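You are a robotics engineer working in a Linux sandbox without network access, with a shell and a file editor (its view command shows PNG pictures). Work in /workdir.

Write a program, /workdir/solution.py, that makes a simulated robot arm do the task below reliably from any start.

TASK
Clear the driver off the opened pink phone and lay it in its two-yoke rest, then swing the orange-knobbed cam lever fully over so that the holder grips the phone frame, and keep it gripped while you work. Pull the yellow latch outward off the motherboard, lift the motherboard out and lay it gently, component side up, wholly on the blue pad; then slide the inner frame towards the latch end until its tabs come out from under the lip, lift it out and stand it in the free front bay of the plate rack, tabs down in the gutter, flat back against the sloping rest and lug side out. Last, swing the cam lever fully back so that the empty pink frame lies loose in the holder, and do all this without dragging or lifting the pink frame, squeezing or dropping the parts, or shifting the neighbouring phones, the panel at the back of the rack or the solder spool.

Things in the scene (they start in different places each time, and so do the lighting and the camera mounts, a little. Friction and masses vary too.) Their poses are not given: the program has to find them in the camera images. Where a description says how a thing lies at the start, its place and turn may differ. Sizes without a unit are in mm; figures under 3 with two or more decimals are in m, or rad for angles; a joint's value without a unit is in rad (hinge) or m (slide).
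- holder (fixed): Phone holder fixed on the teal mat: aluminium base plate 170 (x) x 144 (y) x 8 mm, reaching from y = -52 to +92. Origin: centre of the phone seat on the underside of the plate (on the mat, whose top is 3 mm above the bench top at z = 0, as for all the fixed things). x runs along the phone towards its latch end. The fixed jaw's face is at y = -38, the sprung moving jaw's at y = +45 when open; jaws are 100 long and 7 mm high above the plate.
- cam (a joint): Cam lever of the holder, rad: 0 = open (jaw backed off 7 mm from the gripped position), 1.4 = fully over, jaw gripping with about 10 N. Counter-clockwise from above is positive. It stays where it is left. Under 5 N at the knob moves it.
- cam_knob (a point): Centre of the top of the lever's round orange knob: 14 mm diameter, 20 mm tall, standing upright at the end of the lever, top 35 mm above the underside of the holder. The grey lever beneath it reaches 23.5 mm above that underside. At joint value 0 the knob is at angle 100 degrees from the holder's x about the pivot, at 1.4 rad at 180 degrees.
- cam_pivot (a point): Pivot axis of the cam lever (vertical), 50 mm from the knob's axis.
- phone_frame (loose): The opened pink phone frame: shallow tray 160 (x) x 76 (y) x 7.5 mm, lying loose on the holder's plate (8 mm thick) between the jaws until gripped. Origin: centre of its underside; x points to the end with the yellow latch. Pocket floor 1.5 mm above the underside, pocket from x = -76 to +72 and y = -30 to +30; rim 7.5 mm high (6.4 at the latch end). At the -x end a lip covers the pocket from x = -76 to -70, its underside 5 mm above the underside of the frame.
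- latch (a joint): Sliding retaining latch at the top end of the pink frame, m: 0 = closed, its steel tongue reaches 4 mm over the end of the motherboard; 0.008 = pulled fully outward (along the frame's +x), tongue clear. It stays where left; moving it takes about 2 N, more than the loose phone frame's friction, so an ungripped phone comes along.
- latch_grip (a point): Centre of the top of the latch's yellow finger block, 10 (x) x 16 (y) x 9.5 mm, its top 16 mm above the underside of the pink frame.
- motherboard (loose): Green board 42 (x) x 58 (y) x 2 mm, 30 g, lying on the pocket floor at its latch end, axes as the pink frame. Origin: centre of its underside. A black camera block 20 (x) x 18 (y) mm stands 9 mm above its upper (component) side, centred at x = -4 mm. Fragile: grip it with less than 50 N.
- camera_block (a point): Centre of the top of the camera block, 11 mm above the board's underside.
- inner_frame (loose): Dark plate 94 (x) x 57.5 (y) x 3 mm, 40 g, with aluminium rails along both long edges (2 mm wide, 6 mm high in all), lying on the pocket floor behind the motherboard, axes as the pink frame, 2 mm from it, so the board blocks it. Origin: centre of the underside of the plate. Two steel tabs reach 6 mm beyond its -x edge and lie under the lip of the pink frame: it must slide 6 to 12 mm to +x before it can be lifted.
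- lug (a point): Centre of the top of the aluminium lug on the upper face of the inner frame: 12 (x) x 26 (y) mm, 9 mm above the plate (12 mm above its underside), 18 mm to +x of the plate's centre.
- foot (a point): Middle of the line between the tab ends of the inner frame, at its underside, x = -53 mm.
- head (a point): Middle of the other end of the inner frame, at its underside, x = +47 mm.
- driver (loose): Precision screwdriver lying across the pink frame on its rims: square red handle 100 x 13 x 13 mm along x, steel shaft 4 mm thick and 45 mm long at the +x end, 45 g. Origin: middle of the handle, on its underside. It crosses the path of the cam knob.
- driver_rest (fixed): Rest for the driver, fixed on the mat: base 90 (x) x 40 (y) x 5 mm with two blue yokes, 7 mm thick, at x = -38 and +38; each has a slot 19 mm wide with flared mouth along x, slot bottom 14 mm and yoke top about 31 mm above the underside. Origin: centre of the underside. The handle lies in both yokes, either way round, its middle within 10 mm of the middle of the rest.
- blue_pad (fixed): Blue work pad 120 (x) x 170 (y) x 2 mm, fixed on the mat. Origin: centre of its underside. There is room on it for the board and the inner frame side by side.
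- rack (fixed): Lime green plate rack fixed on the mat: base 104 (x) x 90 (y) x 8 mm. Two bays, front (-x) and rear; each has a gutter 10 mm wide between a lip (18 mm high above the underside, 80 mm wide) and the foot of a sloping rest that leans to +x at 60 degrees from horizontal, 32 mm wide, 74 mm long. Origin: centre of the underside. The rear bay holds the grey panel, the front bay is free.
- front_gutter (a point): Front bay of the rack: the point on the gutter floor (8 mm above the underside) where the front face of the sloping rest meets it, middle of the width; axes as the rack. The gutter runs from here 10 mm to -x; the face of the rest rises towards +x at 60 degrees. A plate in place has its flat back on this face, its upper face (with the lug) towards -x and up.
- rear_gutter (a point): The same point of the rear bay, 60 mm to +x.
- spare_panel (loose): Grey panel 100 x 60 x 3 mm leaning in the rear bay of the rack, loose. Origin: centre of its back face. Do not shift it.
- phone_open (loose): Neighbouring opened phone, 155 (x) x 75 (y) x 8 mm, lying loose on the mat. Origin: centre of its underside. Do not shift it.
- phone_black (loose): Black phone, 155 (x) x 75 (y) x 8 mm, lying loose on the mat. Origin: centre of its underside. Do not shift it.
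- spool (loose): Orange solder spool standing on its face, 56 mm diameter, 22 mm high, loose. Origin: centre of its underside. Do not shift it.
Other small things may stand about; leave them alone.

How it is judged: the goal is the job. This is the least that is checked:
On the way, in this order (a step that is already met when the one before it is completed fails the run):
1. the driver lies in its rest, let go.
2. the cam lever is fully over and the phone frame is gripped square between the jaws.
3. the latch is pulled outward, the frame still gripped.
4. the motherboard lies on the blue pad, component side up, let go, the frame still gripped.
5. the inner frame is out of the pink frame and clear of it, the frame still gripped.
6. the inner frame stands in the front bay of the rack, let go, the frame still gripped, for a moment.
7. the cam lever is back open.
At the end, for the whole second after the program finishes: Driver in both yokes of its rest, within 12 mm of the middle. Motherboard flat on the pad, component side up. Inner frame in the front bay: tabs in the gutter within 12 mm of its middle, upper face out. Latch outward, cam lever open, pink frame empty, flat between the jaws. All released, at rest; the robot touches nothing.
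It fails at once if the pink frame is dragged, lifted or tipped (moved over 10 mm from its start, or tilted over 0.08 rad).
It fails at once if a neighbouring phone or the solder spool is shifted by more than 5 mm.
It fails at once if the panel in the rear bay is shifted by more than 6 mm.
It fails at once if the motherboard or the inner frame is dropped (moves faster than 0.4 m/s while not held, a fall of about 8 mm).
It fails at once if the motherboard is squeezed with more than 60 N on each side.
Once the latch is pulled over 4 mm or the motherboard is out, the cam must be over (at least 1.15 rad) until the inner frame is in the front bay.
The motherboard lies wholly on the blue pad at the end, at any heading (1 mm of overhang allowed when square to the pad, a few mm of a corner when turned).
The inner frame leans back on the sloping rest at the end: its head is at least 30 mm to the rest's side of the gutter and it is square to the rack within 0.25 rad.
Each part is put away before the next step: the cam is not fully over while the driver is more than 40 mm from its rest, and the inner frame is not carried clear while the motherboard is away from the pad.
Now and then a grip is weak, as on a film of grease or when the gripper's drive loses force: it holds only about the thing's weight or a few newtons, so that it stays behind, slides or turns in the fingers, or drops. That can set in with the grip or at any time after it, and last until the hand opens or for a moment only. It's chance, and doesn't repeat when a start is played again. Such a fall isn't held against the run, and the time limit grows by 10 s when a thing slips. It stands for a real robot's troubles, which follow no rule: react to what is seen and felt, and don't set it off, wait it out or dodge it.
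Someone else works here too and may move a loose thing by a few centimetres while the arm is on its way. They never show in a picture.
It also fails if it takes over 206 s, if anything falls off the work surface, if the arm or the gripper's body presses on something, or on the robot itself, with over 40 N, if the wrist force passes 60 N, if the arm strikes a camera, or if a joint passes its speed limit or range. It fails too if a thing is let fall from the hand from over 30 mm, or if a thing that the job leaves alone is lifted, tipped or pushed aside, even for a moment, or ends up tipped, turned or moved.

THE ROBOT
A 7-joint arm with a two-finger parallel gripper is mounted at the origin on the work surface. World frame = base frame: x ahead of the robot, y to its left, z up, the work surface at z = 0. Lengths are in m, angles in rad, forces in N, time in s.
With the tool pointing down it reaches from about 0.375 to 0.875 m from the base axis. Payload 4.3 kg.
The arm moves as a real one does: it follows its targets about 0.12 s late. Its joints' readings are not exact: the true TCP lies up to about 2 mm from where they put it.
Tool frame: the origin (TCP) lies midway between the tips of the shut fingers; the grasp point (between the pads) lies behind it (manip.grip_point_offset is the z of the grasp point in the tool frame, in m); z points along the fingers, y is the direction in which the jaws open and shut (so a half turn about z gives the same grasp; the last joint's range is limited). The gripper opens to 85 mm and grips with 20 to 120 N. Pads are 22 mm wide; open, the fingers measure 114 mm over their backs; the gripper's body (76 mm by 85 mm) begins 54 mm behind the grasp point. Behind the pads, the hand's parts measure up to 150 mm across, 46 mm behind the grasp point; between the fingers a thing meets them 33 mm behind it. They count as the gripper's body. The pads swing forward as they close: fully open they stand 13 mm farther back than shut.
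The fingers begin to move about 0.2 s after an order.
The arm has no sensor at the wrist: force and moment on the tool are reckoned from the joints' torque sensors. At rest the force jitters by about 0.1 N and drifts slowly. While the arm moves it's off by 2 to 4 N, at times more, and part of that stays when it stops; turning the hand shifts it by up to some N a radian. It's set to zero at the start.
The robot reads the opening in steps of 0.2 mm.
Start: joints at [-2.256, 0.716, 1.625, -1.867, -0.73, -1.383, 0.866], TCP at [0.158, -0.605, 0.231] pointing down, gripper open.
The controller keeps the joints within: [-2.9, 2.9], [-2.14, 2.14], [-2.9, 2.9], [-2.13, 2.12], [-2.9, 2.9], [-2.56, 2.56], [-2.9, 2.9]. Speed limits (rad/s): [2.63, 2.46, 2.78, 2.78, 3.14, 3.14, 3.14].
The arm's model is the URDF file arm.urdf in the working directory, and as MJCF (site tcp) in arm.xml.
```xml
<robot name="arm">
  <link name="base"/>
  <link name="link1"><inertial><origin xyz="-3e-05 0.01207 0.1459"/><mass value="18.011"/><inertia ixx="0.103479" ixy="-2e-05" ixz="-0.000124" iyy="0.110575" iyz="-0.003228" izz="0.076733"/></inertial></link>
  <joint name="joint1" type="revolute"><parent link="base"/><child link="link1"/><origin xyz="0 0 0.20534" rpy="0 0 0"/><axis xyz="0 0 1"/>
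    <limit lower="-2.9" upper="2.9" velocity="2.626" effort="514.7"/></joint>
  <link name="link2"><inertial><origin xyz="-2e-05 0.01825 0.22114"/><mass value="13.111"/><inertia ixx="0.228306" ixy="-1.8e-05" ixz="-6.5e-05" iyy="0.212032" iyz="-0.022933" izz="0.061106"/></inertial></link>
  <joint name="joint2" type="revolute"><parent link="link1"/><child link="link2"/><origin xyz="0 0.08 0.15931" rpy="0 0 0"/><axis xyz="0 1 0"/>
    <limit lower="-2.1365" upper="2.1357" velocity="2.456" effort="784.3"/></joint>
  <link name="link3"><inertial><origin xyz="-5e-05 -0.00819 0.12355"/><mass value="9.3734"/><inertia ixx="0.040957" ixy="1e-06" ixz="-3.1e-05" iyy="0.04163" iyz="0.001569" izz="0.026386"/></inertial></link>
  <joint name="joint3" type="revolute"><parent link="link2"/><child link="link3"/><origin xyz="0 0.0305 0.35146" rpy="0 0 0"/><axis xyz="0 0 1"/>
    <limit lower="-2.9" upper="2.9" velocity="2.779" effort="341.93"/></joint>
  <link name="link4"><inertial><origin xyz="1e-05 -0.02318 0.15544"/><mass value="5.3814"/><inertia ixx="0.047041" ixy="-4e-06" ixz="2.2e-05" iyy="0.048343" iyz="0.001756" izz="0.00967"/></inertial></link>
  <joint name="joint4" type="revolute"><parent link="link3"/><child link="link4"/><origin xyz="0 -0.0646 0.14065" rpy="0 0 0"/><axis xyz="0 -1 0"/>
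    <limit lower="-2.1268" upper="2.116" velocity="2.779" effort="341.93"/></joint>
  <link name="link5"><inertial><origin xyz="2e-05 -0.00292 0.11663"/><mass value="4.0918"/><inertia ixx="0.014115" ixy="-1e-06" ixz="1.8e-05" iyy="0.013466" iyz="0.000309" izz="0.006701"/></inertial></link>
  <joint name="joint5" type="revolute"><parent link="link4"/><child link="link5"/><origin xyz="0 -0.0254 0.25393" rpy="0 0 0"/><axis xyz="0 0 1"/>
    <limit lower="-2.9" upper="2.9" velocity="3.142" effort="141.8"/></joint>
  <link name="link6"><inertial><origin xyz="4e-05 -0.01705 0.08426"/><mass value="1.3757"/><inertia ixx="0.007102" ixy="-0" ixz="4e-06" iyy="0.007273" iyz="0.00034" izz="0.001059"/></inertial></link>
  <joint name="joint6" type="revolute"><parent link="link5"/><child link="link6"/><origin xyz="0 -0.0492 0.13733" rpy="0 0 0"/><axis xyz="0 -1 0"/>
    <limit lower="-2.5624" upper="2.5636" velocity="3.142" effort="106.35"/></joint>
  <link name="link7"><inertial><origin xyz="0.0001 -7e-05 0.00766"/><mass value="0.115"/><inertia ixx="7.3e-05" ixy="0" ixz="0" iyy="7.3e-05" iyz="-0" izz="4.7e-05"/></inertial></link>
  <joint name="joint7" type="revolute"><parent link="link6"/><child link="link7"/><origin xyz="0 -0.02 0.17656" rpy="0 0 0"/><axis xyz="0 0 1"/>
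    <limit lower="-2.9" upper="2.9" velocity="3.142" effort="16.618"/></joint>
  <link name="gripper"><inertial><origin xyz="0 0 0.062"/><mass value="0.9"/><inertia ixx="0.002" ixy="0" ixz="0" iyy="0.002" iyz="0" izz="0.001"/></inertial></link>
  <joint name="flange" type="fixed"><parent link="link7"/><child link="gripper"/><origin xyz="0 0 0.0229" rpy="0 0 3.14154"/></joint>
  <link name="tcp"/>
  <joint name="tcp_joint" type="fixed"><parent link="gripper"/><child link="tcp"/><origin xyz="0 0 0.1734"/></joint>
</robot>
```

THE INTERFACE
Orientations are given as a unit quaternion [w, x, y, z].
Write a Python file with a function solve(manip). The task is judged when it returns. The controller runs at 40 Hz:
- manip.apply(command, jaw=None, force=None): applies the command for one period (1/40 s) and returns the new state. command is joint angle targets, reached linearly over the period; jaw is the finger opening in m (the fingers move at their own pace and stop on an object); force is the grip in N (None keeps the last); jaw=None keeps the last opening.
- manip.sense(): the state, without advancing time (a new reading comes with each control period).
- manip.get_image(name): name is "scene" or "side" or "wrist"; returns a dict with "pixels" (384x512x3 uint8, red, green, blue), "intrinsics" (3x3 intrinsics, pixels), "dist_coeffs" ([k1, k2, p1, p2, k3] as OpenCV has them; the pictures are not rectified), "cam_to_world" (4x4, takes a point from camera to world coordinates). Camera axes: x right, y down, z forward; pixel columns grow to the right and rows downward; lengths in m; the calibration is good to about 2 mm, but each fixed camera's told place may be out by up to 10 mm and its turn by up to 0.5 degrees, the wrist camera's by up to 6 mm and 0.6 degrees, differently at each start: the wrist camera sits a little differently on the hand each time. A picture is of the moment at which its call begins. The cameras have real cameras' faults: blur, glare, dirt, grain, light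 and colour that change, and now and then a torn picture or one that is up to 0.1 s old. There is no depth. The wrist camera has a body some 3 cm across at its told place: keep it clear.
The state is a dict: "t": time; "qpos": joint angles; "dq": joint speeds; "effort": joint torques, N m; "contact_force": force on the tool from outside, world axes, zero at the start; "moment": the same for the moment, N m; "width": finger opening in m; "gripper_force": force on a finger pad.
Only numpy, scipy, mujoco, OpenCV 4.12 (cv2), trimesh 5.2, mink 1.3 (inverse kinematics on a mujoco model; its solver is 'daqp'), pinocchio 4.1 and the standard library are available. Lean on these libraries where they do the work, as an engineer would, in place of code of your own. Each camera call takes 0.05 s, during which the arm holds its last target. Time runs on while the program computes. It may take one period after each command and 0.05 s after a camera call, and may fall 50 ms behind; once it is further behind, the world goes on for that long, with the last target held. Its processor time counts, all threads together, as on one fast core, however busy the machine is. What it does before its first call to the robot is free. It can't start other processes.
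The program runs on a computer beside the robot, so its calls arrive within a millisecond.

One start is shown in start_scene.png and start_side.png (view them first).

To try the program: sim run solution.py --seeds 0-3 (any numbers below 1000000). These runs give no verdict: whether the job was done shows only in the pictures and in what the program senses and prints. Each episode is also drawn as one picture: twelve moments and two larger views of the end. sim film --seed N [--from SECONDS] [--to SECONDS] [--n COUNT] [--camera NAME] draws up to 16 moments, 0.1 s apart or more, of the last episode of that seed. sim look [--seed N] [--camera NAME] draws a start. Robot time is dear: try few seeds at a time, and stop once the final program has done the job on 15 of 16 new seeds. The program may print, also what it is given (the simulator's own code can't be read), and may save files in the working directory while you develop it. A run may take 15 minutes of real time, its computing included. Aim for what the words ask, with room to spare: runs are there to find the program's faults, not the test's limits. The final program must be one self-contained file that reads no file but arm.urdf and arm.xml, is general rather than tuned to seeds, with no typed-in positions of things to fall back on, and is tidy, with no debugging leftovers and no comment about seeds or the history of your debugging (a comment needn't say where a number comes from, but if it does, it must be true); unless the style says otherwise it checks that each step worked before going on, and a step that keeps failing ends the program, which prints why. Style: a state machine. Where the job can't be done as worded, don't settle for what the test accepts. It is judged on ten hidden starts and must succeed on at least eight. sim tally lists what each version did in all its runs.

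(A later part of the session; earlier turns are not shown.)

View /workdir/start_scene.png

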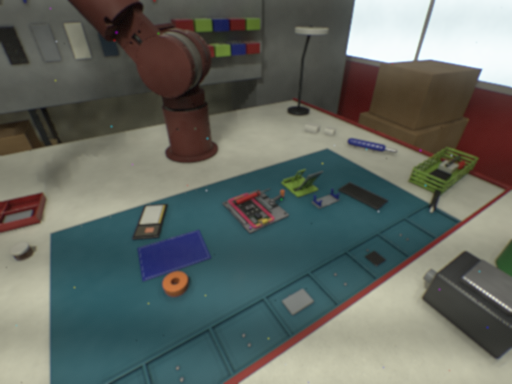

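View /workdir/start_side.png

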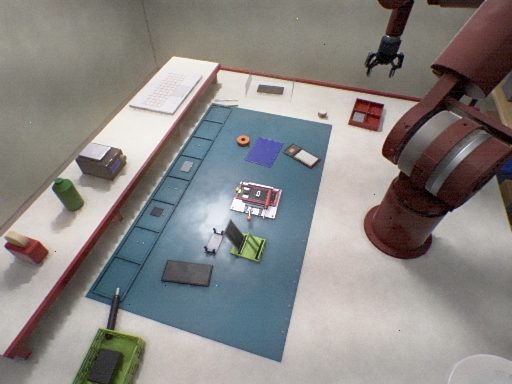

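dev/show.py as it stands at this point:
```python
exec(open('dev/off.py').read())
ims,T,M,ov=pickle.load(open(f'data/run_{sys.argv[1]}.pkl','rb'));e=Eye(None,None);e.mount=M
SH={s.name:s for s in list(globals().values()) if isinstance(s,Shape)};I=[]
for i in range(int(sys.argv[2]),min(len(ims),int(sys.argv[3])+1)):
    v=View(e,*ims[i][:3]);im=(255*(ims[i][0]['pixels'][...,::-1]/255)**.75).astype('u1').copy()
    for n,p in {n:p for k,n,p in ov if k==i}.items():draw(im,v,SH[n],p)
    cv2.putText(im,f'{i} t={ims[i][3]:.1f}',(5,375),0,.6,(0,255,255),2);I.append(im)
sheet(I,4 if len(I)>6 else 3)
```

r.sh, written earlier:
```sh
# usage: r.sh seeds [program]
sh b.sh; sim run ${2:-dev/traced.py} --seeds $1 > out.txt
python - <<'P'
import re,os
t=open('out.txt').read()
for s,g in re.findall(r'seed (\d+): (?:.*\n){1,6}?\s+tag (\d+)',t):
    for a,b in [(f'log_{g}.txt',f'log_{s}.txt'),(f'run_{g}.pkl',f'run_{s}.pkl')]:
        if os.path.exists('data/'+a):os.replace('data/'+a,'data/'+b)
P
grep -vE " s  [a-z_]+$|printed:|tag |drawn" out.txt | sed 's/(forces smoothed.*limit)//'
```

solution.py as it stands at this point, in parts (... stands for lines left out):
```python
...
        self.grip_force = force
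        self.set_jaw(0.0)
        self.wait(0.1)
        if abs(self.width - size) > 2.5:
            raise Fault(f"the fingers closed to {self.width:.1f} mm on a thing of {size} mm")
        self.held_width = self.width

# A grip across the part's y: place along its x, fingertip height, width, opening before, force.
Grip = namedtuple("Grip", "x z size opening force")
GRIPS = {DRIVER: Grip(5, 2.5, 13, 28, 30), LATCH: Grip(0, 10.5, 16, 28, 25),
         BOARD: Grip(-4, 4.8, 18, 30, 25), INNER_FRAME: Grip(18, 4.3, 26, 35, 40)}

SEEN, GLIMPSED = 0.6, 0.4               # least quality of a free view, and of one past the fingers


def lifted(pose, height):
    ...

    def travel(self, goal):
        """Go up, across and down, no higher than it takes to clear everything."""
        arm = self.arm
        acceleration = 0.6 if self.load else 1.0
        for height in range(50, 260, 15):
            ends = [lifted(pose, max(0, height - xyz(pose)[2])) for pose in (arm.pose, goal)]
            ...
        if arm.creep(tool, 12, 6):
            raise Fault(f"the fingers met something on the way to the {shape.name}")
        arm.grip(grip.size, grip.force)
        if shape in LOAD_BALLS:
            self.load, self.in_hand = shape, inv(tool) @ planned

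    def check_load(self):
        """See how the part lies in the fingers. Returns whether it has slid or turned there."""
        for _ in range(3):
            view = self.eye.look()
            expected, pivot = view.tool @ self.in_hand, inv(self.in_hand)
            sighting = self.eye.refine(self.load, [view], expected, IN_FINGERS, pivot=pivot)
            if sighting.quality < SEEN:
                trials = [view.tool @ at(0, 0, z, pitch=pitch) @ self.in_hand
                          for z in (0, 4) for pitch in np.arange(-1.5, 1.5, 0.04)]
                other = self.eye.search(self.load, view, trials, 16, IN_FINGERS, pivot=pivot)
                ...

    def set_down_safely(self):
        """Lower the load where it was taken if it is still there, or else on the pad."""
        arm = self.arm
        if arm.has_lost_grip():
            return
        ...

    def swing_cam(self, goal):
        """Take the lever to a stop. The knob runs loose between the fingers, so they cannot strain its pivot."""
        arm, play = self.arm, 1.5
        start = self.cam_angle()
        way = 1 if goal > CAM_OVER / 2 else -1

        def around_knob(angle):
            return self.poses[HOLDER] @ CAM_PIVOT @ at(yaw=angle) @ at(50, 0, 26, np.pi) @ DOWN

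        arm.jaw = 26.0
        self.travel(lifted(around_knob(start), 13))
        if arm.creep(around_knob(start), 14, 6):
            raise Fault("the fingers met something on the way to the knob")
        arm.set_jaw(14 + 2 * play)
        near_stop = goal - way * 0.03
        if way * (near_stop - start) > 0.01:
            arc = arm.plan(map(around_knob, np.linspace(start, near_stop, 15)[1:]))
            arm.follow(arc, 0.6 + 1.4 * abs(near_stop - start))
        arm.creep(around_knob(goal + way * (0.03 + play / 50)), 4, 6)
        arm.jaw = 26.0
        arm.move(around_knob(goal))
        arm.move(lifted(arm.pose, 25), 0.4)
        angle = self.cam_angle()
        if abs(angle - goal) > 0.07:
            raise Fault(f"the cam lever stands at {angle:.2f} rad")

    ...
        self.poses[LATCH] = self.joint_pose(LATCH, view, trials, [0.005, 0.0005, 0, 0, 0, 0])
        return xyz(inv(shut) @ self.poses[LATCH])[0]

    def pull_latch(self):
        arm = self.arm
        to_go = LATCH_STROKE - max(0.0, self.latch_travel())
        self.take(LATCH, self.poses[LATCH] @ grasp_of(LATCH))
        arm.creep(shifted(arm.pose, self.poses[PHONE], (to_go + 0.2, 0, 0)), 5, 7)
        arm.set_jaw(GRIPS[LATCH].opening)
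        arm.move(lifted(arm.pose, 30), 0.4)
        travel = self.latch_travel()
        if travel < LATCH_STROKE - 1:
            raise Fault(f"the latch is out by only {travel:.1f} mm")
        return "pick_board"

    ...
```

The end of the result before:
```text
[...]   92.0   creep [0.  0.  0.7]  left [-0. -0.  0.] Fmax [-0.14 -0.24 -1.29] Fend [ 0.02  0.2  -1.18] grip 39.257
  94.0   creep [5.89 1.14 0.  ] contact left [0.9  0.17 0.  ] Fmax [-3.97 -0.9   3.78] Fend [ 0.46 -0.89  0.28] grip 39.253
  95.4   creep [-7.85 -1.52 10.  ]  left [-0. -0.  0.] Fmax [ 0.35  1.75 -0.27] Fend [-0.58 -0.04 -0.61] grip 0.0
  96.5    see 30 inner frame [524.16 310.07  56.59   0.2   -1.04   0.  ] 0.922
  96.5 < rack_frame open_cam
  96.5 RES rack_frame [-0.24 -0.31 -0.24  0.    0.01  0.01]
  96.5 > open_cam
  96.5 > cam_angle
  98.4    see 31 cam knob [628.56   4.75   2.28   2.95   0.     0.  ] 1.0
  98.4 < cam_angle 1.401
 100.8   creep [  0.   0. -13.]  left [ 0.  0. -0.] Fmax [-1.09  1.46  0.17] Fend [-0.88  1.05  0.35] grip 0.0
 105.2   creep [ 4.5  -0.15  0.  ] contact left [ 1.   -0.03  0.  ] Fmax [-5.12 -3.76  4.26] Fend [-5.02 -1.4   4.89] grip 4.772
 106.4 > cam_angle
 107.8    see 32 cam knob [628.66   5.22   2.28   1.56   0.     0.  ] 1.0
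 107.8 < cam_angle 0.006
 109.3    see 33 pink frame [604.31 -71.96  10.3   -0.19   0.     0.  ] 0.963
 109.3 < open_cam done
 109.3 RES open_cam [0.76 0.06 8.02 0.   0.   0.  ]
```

```bash
cd /workdir; python dev/show.py 0 18 33; cp $(grep -o '/workdir/pics/.*png' out.txt) m2.png; python -c "
import pickle,numpy as np
np.set_printoptions(precision=1,suppress=True)
T=pickle.load(open('data/run_0.pkl','rb'))[1]
print(T[(T[:,0]>56.4)&(T[:,0]<59.5)][::4,:6]);print(T[(T[:,0]>44.4)&(T[:,0]<49.5)][::6,:6])"
```

View /workdir/m.png

View /workdir/m2.png

```text
[[56.4 27.9  0.  -6.  -2.  -1.4]
 [56.5 27.9  0.  -5.6 -2.5 -0.8]
 [56.6 27.9  0.  -5.5 -2.2 -0.4]
 [56.7 25.6  0.  -5.9 -1.9 -0.3]
 [56.8 14.7 24.7 -7.6 -6.8  5.9]
 [56.9 14.7 24.7 -7.4 -7.1  6.2]
 [57.  14.7 24.7 -7.6 -7.1  6.1]
 [57.1 14.7 24.7 -7.3 -5.2  6.3]
 [57.2 14.7 24.9 -5.7 -0.3  8.4]
 [57.3 14.7 25.4 -6.9 -3.4 13.4]
 [57.4 14.7 26.3 -4.8 -1.3 23.5]
 [57.5 14.7 26.5 -8.2 -2.7 25.3]
 [57.6 14.7 26.6 -8.7 -4.4 26.1]
 [57.7 14.7 26.7 -8.8 -5.5 27.8]
 [57.8 14.7 26.7 -8.5 -4.8 28.3]
 [57.9 14.7 26.8 -8.8 -5.1 28.4]
 [58.  14.7 26.8 -8.8 -4.5 27.9]
 [58.1 14.7 26.8 -8.7 -4.4 28.4]
 [58.2 14.7 26.8 -9.3 -4.7 28.6]
 [58.3 14.7 26.8 -9.5 -4.7 28.9]
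 [58.4 14.7 26.8 -8.8 -4.7 28.6]
 [58.5 14.7 26.8 -8.8 -4.5 28.9]
 [58.6 14.7 26.8 -8.7 -4.3 28.7]
 [58.7 14.7 26.8 -8.9 -4.2 28.7]
 [58.8 14.7 26.8 -8.8 -4.  28.2]
 [58.9 14.7 26.8 -8.8 -3.9 28.2]
 [59.  20.6  0.  -6.1 -0.5 -0.5]
 [59.1 27.9  0.  -6.1 -1.3 -0.7]
 [59.2 27.9  0.  -6.  -1.2 -0.9]
 [59.3 27.9  0.  -5.6 -1.  -1.3]
 [59.4 27.9  0.  -5.1 -0.7 -1.4]]
[[44.4 26.   0.  -0.5 -0.3 -1.2]
 [44.6 26.   0.  -0.4 -0.  -1.1]
 [44.7 17.7  0.  -0.5 -0.1 -1.1]
 [44.9 17.1  0.  -0.5 -0.1 -1. ]
 [45.  17.1  0.  -0.5 -0.1 -0.9]
 [45.2 17.1  0.  -0.5 -1.1 -1.4]
 [45.3 17.1  0.  -0.8  0.4 -1.1]
 [45.5 17.1  0.  -0.3 -0.5 -1.1]
 [45.6 17.1  1.6  1.3  2.9  1. ]
 [45.8 17.1  1.8  0.6  5.4  1. ]
 [45.9 17.1  1.9  0.7  6.2  0.5]
 [46.1 17.1  1.9 -0.9  5.5  0.7]
 [46.2 17.1  1.5 -1.5  2.1 -0.9]
 [46.4 17.1  1.2 -1.6  1.1 -2. ]
 [46.5 17.1  1.2 -2.9  1.1 -2.3]
 [46.7 17.1  1.4 -3.9  2.   0.6]
 [46.8 17.1  1.7 -5.2  3.2  2.1]
 [47.  17.1  1.9 -7.4  3.6  1.6]
 [47.1 17.1  1.8 -6.5  4.   2.1]
 [47.3 17.1  1.7 -5.3  3.4  3.4]
 [47.4 17.1  1.7 -5.   2.7  3.5]
 [47.6 17.1  1.7 -4.4  2.4  2.4]
 [47.7 17.1  1.7 -4.6  1.7  3.1]
 [47.9 17.1  1.6 -3.4  1.5  2.3]
 [48.  17.1  1.6 -2.2  1.4  1.4]
 [48.2 17.1  1.6 -3.3  0.8  1.3]
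 [48.3 17.1  4.2 -1.3  5.5  1. ]
 [48.5 17.1  4.4 -0.7  6.  -1.6]
 [48.6 17.1  4.8 -0.5  6.8 -1.5]
 [48.8 22.9  0.  -5.7 -1.8  0. ]
 [48.9 26.   0.  -5.8 -1.5 -0.1]
 [49.1 26.   0.  -5.8 -1.   0.2]
 [49.2 26.   0.  -6.3 -1.3  0.8]
 [49.4 26.   0.  -5.7 -1.1  0.1]]
```

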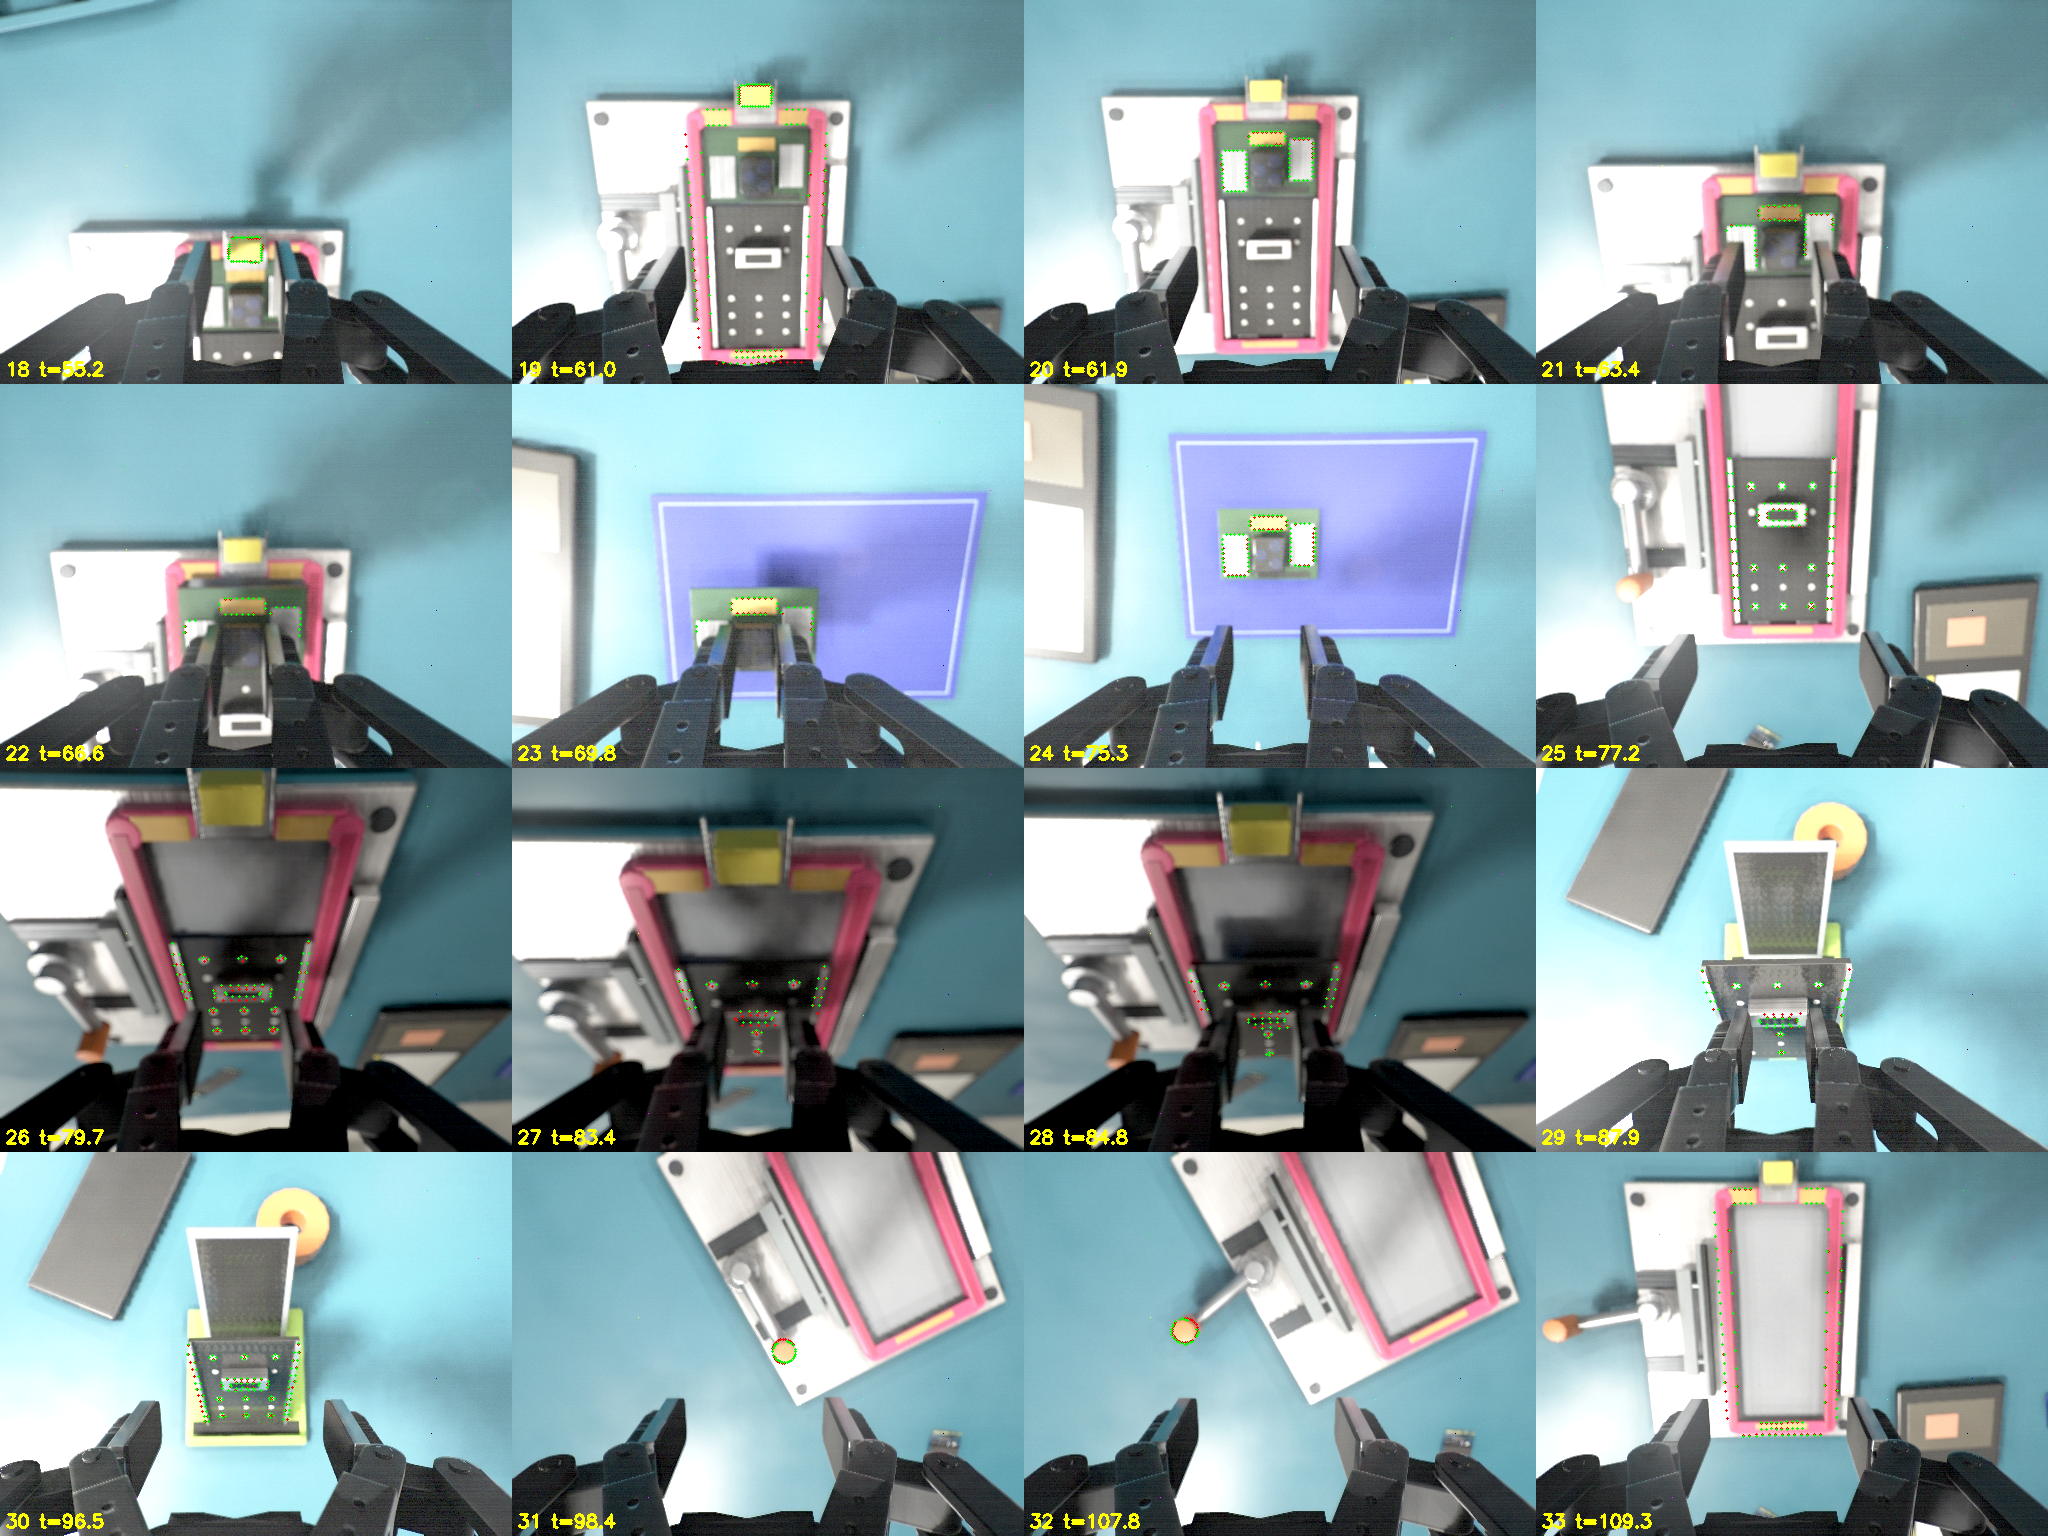

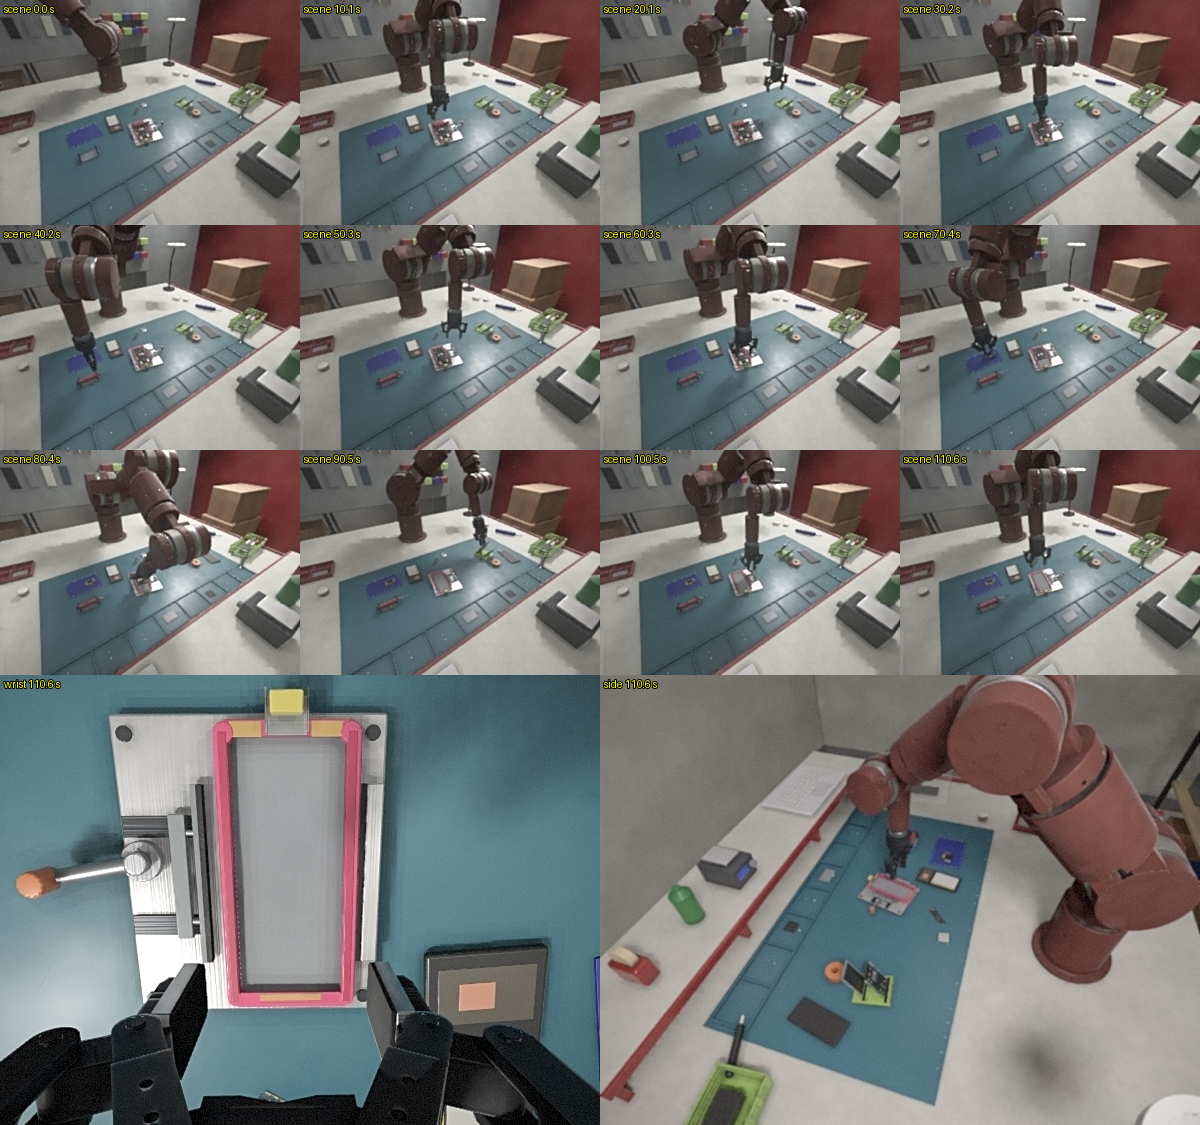

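```bash
cd /workdir; python - <<'E'
exec(open('dev/ed.py').read())
between(J,"    def pull_latch(","        travel = self.latch_travel()",'''    def pull_latch(self):
        """Draw the latch to its stop, loose between the fingers: a tight grip would press it down hard."""
        arm = self.arm
        to_go = LATCH_STROKE - self.latch_travel()
        self.straddle(self.poses[LATCH] @ at(z=11, yaw=-np.pi / 2) @ DOWN, 10)
        arm.creep(shifted(arm.pose, self.poses[PHONE], (PLAY + to_go + 0.8, 0, 0)), 5, 5)
        arm.jaw = 22.0
        arm.move(shifted(arm.pose, self.poses[PHONE], (-PLAY, 0, 0)))
        arm.move(lifted(arm.pose, 30), 0.4)
''')
edit(J,("GRIPS = {DRIVER: Grip(5, 2.5, 13, 28, 30), LATCH: Grip(0, 10.5, 16, 28, 25),\n         BOARD: Grip(-4, 4.8, 18, 30, 25), INNER_FRAME: Grip(18, 4.3, 26, 35, 40)}\n",
"GRIPS = {DRIVER: Grip(5, 2.5, 13, 28, 30),\n         BOARD: Grip(-4, 4.8, 18, 30, 25),\n         INNER_FRAME: Grip(18, 4.3, 26, 35, 40)}\nPLAY = 1.5                              # on each side of the knob or the latch between the fingers\n"),
("        arm, play = self.arm, 1.5\n","        arm = self.arm\n"),("play / 50","PLAY / 50"),
('''        arm.jaw = 26.0
        self.travel(lifted(around_knob(start), 13))
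        if arm.creep(around_knob(start), 14, 6):
            raise Fault("the fingers met something on the way to the knob")
        arm.set_jaw(14 + 2 * play)
''',"        self.straddle(around_knob(start), 14)\n"),
('''        if shape in LOAD_BALLS:
            self.load, self.in_hand = shape, inv(tool) @ planned
''','''        self.load, self.in_hand = shape, inv(tool) @ planned

    def straddle(self, tool, size):
        """Put the fingers loosely on both sides of a handle."""
        self.arm.jaw = size + 12.0
        self.travel(lifted(tool, 13))
        if self.arm.creep(tool, 12, 6):
            raise Fault("the fingers met something on the way down")
        self.arm.set_jaw(size + 2 * PLAY)
'''))
edit(A,("if abs(self.width - size) > 2.5:","if not -4 < self.width - size < 2:      # the fingers bend a little"))
E
time sh r.sh 1,4,12,30; cat > s.sh <<'E'
for s in $*; do echo "== $s"; grep -E "RES|grip [0-9.]+ force|FAULT|inhand|contact|< (cam|latch)|mount" data/log_$s.txt | cut -c1-150; done
E
sh s.sh 1 4 12 30
```

```text
seed 1: ran (146.72 s, 4.8 s of it while the program computed)
  peaks : {'wrist_N': 44.98, 'joint_speed': 0.69}
      82.5 s  pick_frame failed: the inner frame's tabs are still under the lip
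      94.4 s  pick_frame failed: the inner frame's tabs are still under the lip
     106.4 s  pick_frame failed: the inner frame's tabs are still under the lip
    The job is done.
seed 4: ran (122.82 s, 4.67 s of it while the program computed)
  peaks : {'wrist_N': 46.92, 'joint_speed': 0.69}
      83.2 s  pick_frame failed: the inner frame's tabs are still under the lip
      95.2 s  pick_frame failed: the inner frame's tabs are still under the lip
     107.3 s  pick_frame failed: the inner frame's tabs are still under the lip
     119.9 s  pick_frame failed: the inner frame's tabs are still under the lip
    Giving up: pick_frame failed 4 times, last because the inner frame's tabs are still under the lip.
seed 12: ran (127.44 s, 4.79 s of it while the program computed)
  peaks : {'wrist_N': 48.03, 'joint_speed': 0.69}
      87.6 s  pick_frame failed: the inner frame's tabs are still under the lip
      99.9 s  pick_frame failed: the inner frame's tabs are still under the lip
     112.2 s  pick_frame failed: the inner frame's tabs are still under the lip
     124.5 s  pick_frame failed: the inner frame's tabs are still under the lip
    Giving up: pick_frame failed 4 times, last because the inner frame's tabs are still under the lip.
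seed 30: ran (154.44 s, 5.27 s of it while the program computed)
  peaks : {'wrist_N': 54.74, 'joint_speed': 0.69}
      83.9 s  pick_frame failed: the inner frame's tabs are still under the lip
      96.2 s  pick_frame failed: the inner frame's tabs are still under the lip
     108.5 s  pick_frame failed: the inner frame's tabs are still under the lip
    The job is done.
4 run
== 1
  16.1   creep [-0.  -0.  -8.5] contact left [-0.    0.   -4.07] Fmax [14.5   8.21 16.18] Fend [12.16  6.08 14.56] grip 7.516
  19.1 mount [-2.88  1.49  1.42 -0.   -0.   -0.01] holder [529.01 -81.16   1.94   0.23   0.     0.  ]
  19.1 RES calibrate [-1.02  3.45  8.07 -0.    0.    0.  ]
  28.5   grip 12.028 force 32.719 peak 32.867 dF [-1.87  1.08 14.66]
  29.9    inhand 10 driver [ 0.14  0.19  0.1   0.01 -0.01 -0.  ] 0.764
  32.9    inhand 11 driver [ 0.61  0.15 -0.79  0.   -0.02 -0.  ] 0.843
  36.5   creep [ 0.01 -0.   -6.5 ] contact left [ 0.01 -0.   -2.58] Fmax [-2.39  2.28 12.8 ] Fend [-2.78  1.66  7.96] grip 31.77
  39.3 RES rest_driver [-0.31  0.1  -0.39  0.    0.    0.  ]
  41.1 < cam_angle 0.072
  47.9   creep [ 1.12 -4.36  0.  ] contact left [ 0.45 -1.78  0.  ] Fmax [-15.17  19.14 -21.57] Fend [-15.2   19.03 -21.54] grip 12.075
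  50.3 < cam_angle 1.388
  51.8 RES close_cam [-0.83 -0.03  8.09  0.    0.    0.  ]
  52.9 < latch_travel -0.051
  62.1 < latch_travel 8.078
  66.1   grip 17.072 force 27.164 peak 27.216 dF [-2.23  0.42 15.03]
  67.5    inhand 21 motherboard [-1.79  0.03  0.18  0.    0.05  0.  ] 0.814
  70.6    inhand 22 motherboard [-1.76  0.14  0.01  0.    0.05  0.  ] 0.814
  73.5   creep [ 0.  -0.  -6.5] contact left [ 0.   -0.   -2.76] Fmax [-1.31  0.83 14.4 ] Fend [-1.48 -0.2   4.59] grip 25.886
  76.2 RES lay_board [-1.06 32.42  1.74  0.    0.    0.  ]
  81.7   grip 23.862 force 38.9 peak 38.904 dF [-2.32  2.21  9.27]
  82.4   creep [8.44 1.36 0.  ] contact left [8.44 1.36 0.  ] Fmax [-13.35   1.84  38.9 ] Fend [-9.29  4.98 35.58] grip 42.171
  82.6 FAULT pick_frame the inner frame's tabs are still under the lip
  82.9   creep [  0.     0.   -20.62] contact left [  0.     0.   -20.62] Fmax [ 14.27  -4.4  -18.81] Fend [ 14.27  -4.4  -18.81] grip 40.866
  93.5   grip 23.668 force 38.933 peak 38.946 dF [-2.29  0.86 10.02]
  94.3   creep [7.34 1.24 0.  ] contact left [7.34 1.24 0.  ] Fmax [-11.46   2.9   35.09] Fend [-1.93  1.79 22.01] grip 41.398
  94.5 FAULT pick_frame the inner frame's tabs are still under the lip
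  94.8   creep [  0.     0.   -21.36] contact left [  0.     0.   -21.36] Fmax [ 6.32 -1.15 -6.13] Fend [ 6.34 -1.07 -6.1 ] grip 40.912
 105.5   grip 23.668 force 38.955 peak 38.97 dF [-1.67 -0.23  7.66]
 106.2   creep [5.47 1.38 0.  ] contact left [5.47 1.38 0.  ] Fmax [-14.58  11.72  31.47] Fend [-2.82  7.96 17.9 ] grip 40.946
 106.4 FAULT pick_frame the inner frame's tabs are still under the lip
 106.8   creep [  0.     0.   -21.34] contact left [  0.     0.   -21.34] Fmax [ 5.29 -1.02 -7.03] Fend [ 5.25 -1.04 -6.93] grip 40.336
 117.2   grip 23.668 force 38.94 peak 38.94 dF [-2.18  0.69  7.9 ]
 118.0   creep [3.14 1.67 0.  ] contact left [3.14 1.67 0.  ] Fmax [-17.53  13.77  29.09] Fend [-7.24 13.38 15.7 ] grip 40.783
 120.0    inhand 42 inner frame [-0.13  0.18  0.37  0.    0.01  0.  ] 0.642
 123.9    inhand 43 inner frame [ 0.34 -0.19  0.31  0.    0.    0.  ] 0.846
 127.5   creep [-0.  -0.  -6.5] contact left [-0.   -0.   -2.58] Fmax [ 1.38 -0.41  3.79] Fend [ 0.28 -0.45  0.54] grip 40.099
 129.6   creep [ 5.98 -0.49  0.  ] contact left [ 1.88 -0.16  0.  ] Fmax [-5.86  1.69  0.96] Fend [-2.44  1.36 -1.08] grip 40.096
 132.1 RES rack_frame [ 0.55 -0.46  0.18  0.    0.    0.  ]
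 134.5 < cam_angle 1.391
 144.0 < cam_angle -0.009
 145.4 RES open_cam [-0.81 -0.1   7.91  0.    0.    0.  ]
== 4
  15.5   creep [ 0.   0.  -8.5] contact left [ 0.    0.   -3.81] Fmax [-0.96  0.26 18.33] Fend [-0.17 -1.53  1.07] grip 0.727
  18.7 mount [ 0.31 -2.82  6.09 -0.    0.   -0.  ] holder [530.98  85.8    2.2   -0.16   0.     0.  ]
  18.7 RES calibrate [ 0.34  3.11  7.91 -0.01  0.    0.  ]
  29.0   grip 12.028 force 32.774 peak 32.889 dF [-1.35  0.65 13.52]
  30.3    inhand 10 driver [-0.19  0.54  0.49  0.    0.01  0.  ] 0.781
  33.5    inhand 11 driver [ 0.24  0.63 -0.29  0.   -0.   -0.  ] 0.781
  37.1   creep [ 0.  -0.  -6.5] contact left [ 0.   -0.   -2.85] Fmax [-0.28  1.9  12.69] Fend [-0.23  0.78  3.25] grip 31.499
  39.8 RES rest_driver [ 0.19  0.52 -0.18  0.    0.    0.  ]
  41.6 < cam_angle 0.037
  50.8 < cam_angle 1.396
  52.2 RES close_cam [ 0.52 -0.06  8.   -0.    0.    0.  ]
  53.5 < latch_travel 0.061
  62.6 < latch_travel 8.242
  66.8   grip 16.878 force 27.204 peak 27.251 dF [-1.97 -0.1  14.01]
  68.1    inhand 21 motherboard [-0.92 -0.48  0.44  0.    0.03  0.  ] 0.814
  71.2    inhand 22 motherboard [-0.98 -0.47  0.3   0.    0.02  0.  ] 0.814
  74.1   creep [-0.  -0.  -6.5] contact left [-0.   -0.   -3.11] Fmax [-0.55 -0.85 13.49] Fend [ 0.58 -0.5   0.4 ] grip 25.713
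  76.7 RES lay_board [ 0.54 32.12  2.11 -3.14  0.    0.  ]
  82.2   grip 24.056 force 38.711 peak 38.824 dF [ 2.31 -0.06 12.34]
  83.1   creep [ 8.31 -2.18  0.  ] contact left [ 8.09 -2.12 -0.  ] Fmax [-13.52   0.16  32.97] Fend [-13.     3.7    7.81] grip 39.033
  83.3 FAULT pick_frame the inner frame's tabs are still under the lip
  83.6   creep [  0.     0.   -20.73] contact left [  0.     0.   -20.73] Fmax [ 6.56  0.26 -7.32] Fend [ 6.57  0.2  -7.27] grip 38.733
  94.1   grip 23.668 force 38.613 peak 38.725 dF [ 3.85 -9.21 12.86]
  95.1   creep [ 9.37 -3.37  0.  ] contact left [ 8.48 -3.05 -0.  ] Fmax [-7.05 -2.18 34.38] Fend [-15.68   1.67   4.7 ] grip 38.844
  95.3 FAULT pick_frame the inner frame's tabs are still under the lip
  95.6   creep [  0.     0.   -21.65] contact left [  0.     0.   -21.65] Fmax [13.18 -3.32 -5.34] Fend [13.17 -3.33 -5.26] grip 38.801
 106.4   grip 23.668 force 38.647 peak 38.772 dF [ 2.99 -7.78 12.18]
 107.2   creep [11.58 -3.74  0.  ] contact left [11.58 -3.74  0.  ] Fmax [-21.8   -4.56  29.39] Fend [-12.84   0.42  20.1 ] grip 41.279
 107.4 FAULT pick_frame the inner frame's tabs are still under the lip
 107.8   creep [  0.     0.   -21.63] contact left [  0.     0.   -21.63] Fmax [  7.16  -3.18 -14.64] Fend [  7.01  -2.73 -14.58] grip 39.91
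 118.8   grip 23.668 force 38.616 peak 38.646 dF [ 2.74 -9.61 12.59]
 119.7   creep [10.33 -3.46  0.  ] contact left [ 9.62 -3.22 -0.  ] Fmax [-11.52  -2.85  39.28] Fend [-18.86  -2.93   8.4 ] grip 39.142
 119.9 FAULT pick_frame the inner frame's tabs are still under the lip
 120.2   creep [  0.     0.   -21.63] contact left [  0.     0.   -21.63] Fmax [17.75  2.19  0.46] Fend [17.69  2.2   0.34] grip 39.676
== 12
  15.8   creep [ 0.01  0.   -8.5 ] contact left [ 0.01  0.   -3.63] Fmax [-1.65  0.67 14.43] Fend [-1.56 -0.09  3.94] grip 2.171
  18.9 mount [ 0.96 -1.69 -2.02 -0.   -0.   -0.  ] holder [638.01  33.85   2.46  -0.12   0.     0.  ]
  18.9 RES calibrate [-0.72  2.7   7.98 -0.01  0.    0.  ]
  30.5   grip 12.028 force 32.824 peak 33.001 dF [-1.34  0.9  11.95]
  31.9    inhand 10 driver [ 0.35 -0.03 -0.14 -0.   -0.01  0.  ] 0.883
  35.3    inhand 11 driver [ 0.61  0.03 -0.62  0.   -0.02 -0.  ] 0.883
  38.8   creep [ 0.  -0.  -6.5] contact left [ 0.   -0.   -3.11] Fmax [-0.87  1.12 10.44] Fend [-0.72 -0.04  1.07] grip 31.559
  41.6 RES rest_driver [ 0.05 -0.11  0.13  0.    0.    0.  ]
  44.6 < cam_angle 0.052
  53.9 < cam_angle 1.4
  55.5 RES close_cam [-0.23 -0.03  8.07 -0.    0.    0.  ]
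  56.8 < latch_travel 0.056
  62.9   creep [10.17 -1.2   0.  ] contact left [ 0.43 -0.05  0.  ] Fmax [-7.07  2.72  2.22] Fend [-7.03  2.68  1.93] grip 3.846
  66.2 < latch_travel 8.064
  70.3   grip 16.878 force 27.206 peak 27.274 dF [ 0.81  1.46 15.57]
  71.7    inhand 21 motherboard [-0.64 -0.16  0.26 -0.    0.04 -0.  ] 0.814
  75.2    inhand 22 motherboard [-0.63 -0.18  0.25 -0.    0.04 -0.  ] 0.814
  78.0   creep [ 0.   0.  -6.5] contact left [ 0.    0.   -3.11] Fmax [-0.35  1.66 14.6 ] Fend [1.13 1.08 0.7 ] grip 25.575
  80.7 RES lay_board [  0.69 -32.87   2.11  -0.     0.     0.  ]
  86.6   grip 23.862 force 38.726 peak 38.87 dF [ 3.18  0.13 12.72]
  87.5   creep [ 8.69 -0.96  0.  ] contact left [ 8.64 -0.96 -0.  ] Fmax [-11.18  10.    39.88] Fend [-11.95   9.75  10.21] grip 39.772
  87.7 FAULT pick_frame the inner frame's tabs are still under the lip
  88.0   creep [  0.     0.   -20.09] contact left [  0.     0.   -20.09] Fmax [ 6.81 -9.03 -5.91] Fend [ 6.8  -8.63 -5.94] grip 39.239
  98.9   grip 23.668 force 38.716 peak 38.931 dF [ 2.12  2.67 11.74]
  99.8   creep [10.25 -2.63  0.  ] contact left [10.03 -2.57 -0.  ] Fmax [-14.06  11.12  38.58] Fend [-14.66  11.89   7.94] grip 39.952
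 100.0 FAULT pick_frame the inner frame's tabs are still under the lip
 100.3   creep [  0.     0.   -20.83] contact left [  0.     0.   -20.83] Fmax [ 6.95 -0.43 -5.12] Fend [ 6.77 -0.59 -5.06] grip 39.46
 111.2   grip 23.668 force 38.68 peak 38.92 dF [ 3.12  2.88 11.93]
 112.1   creep [11.66 -2.74  0.  ] contact left [11.27 -2.65 -0.  ] Fmax [-17.7   10.53  40.02] Fend [-16.99   9.73   9.53] grip 39.776
 112.3 FAULT pick_frame the inner frame's tabs are still under the lip
 112.6   creep [  0.     0.   -20.79] contact left [  0.     0.   -20.79] Fmax [ 6.06  0.05 -4.65] Fend [ 5.95  0.07 -4.78] grip 39.345
 123.4   grip 23.668 force 38.648 peak 38.903 dF [ 3.05  0.11 12.54]
 124.3   creep [12.68 -2.73  0.  ] contact left [12.46 -2.68 -0.  ] Fmax [-17.04   9.34  40.56] Fend [-17.13   9.8   10.92] grip 39.79
 124.5 FAULT pick_frame the inner frame's tabs are still under the lip
 124.8   creep [  0.     0.   -20.79] contact left [  0.     0.   -20.79] Fmax [ 6.07 -0.48 -4.4 ] Fend [ 5.87 -0.54 -4.36] grip 39.365
== 30
  15.7   creep [ 0.   0.  -8.5] contact left [ 0.01  0.   -4.16] Fmax [-1.35  0.37 15.31] Fend [ 0.36 -0.81  1.01] grip 0.094
  18.9 mount [ 1.97  3.03  4.75 -0.01 -0.01  0.  ] holder [632.01   5.03   1.99   0.07   0.     0.  ]
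  18.9 RES calibrate [ 1.12  4.39  8.08 -0.01  0.    0.  ]
  29.1   grip 12.028 force 31.615 peak 33.12 dF [-0.47 -0.32 -0.04]
  30.4    inhand 10 driver [ 0.39 -0.16  0.02 -0.   -0.01  0.  ] 0.825
  33.5    inhand 11 driver [ 0.56 -0.13 -0.42 -0.   -0.02  0.  ] 0.825
  37.1   creep [ 0.   0.  -6.5] contact left [ 0.01  0.   -2.67] Fmax [-1.52  0.62 12.13] Fend [-0.25 -0.47  0.02] grip 31.484
  39.9 RES rest_driver [ 0.53 -0.02 -0.26  0.01  0.    0.  ]
  41.9 < cam_angle 0.08
  51.3 < cam_angle 1.382
  52.7 RES close_cam [ 1.81  0.03  8.24 -0.    0.    0.  ]
  53.9 < latch_travel 0.046
  60.0   creep [10.23  0.68  0.  ] contact left [0.68 0.05 0.  ] Fmax [-7.85 -2.03  1.89] Fend [-7.75 -2.05  1.84] grip 3.484
  63.2 < latch_travel 8.034
  67.3   grip 16.878 force 27.283 peak 27.357 dF [-0.63 -0.02 11.98]
  68.7    inhand 21 motherboard [-0.6   0.12  0.24 -0.    0.04 -0.  ] 0.832
  71.8    inhand 22 motherboard [-0.65  0.08  0.21 -0.    0.04 -0.  ] 0.824
  74.7   creep [-0.  -0.  -6.5] contact left [-0.   -0.   -2.85] Fmax [-0.29  0.34 15.16] Fend [ 0.05 -1.07  0.01] grip 25.964
  77.3 RES lay_board [  0.34 -32.47   1.84  -0.     0.     0.  ]
  83.0   grip 23.862 force 38.827 peak 38.971 dF [ 2.22  0.5  12.72]
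  83.8   creep [8.32 0.68 0.  ] contact left [8.32 0.68 0.  ] Fmax [-17.48   8.68  37.15] Fend [-13.96   8.65  15.42] grip 40.352
  83.9 FAULT pick_frame the inner frame's tabs are still under the lip
  84.3   creep [  0.     0.   -19.76] contact left [  0.     0.   -19.76] Fmax [ 6.87  0.07 -5.11] Fend [ 6.8  -0.06 -5.14] grip 39.981
  95.1   grip 23.862 force 38.606 peak 38.826 dF [ 4.11  3.24 12.96]
  96.1   creep [9.97 0.47 0.  ] contact left [ 9.57  0.45 -0.  ] Fmax [-15.82  11.02  43.07] Fend [-18.26   1.5    9.1 ] grip 39.545
  96.2 FAULT pick_frame the inner frame's tabs are still under the lip
  96.6   creep [  0.     0.   -20.32] contact left [  0.     0.   -20.32] Fmax [ 5.07  0.2  -4.11] Fend [ 4.88  0.23 -4.02] grip 39.191
 107.4   grip 23.862 force 38.624 peak 38.792 dF [ 4.2   5.5  14.03]
 108.3   creep [10.89  1.95  0.  ] contact left [10.33  1.85 -0.  ] Fmax [-18.89  10.61  45.92] Fend [-21.3    4.37  11.62] grip 39.54
 108.5 FAULT pick_frame the inner frame's tabs are still under the lip
 108.8   creep [  0.     0.   -20.31] contact left [  0.     0.   -20.31] Fmax [ 7.19  0.13 -5.08] Fend [ 7.15  0.08 -4.89] grip 39.095
 119.7   grip 23.668 force 40.879 peak 40.879 dF [ 0.33  2.99 -0.83]
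 123.5    inhand 42 inner frame [ 1.85  0.05  1.19  0.   -0.03  0.  ] 0.534
 123.5    inhand 42 inner frame [ 1.75 -0.76  1.29 -0.   -0.01 -0.  ] 0.534
 123.5    inhand 42 inner frame [ 1.49 -0.32  1.29 -0.01 -0.   -0.01] 0.439
 123.5    inhand 42 inner frame [-1.4  -0.6   1.47 -0.    0.07 -0.  ] 0.414
 128.2    inhand 43 inner frame [2.42 0.14 2.   0.   0.   0.  ] 0.823
 129.0    inhand 44 inner frame [ 1.1  -0.09  0.57  0.   -0.    0.  ] 0.87
 132.7   creep [-0.01  0.01 -6.5 ] contact left [-0.01  0.01 -2.32] Fmax [ 2.06 -0.28  4.08] Fend [0.   0.37 0.34] grip 39.309
 134.8   creep [5.91 1.03 0.  ] contact left [ 1.68  0.3  -0.  ] Fmax [-5.55  0.44  1.39] Fend [-1.19  0.74  0.08] grip 39.308
 137.3 RES rack_frame [ 1.08  0.35  0.16  0.   -0.    0.  ]
 142.1 < cam_angle 1.375
 151.6 < cam_angle -0.01
 153.1 RES open_cam [-0.74  0.07  8.17 -0.    0.    0.  ]

real	2m41.224s
user	0m0.058s
sys	0m0.008s
```

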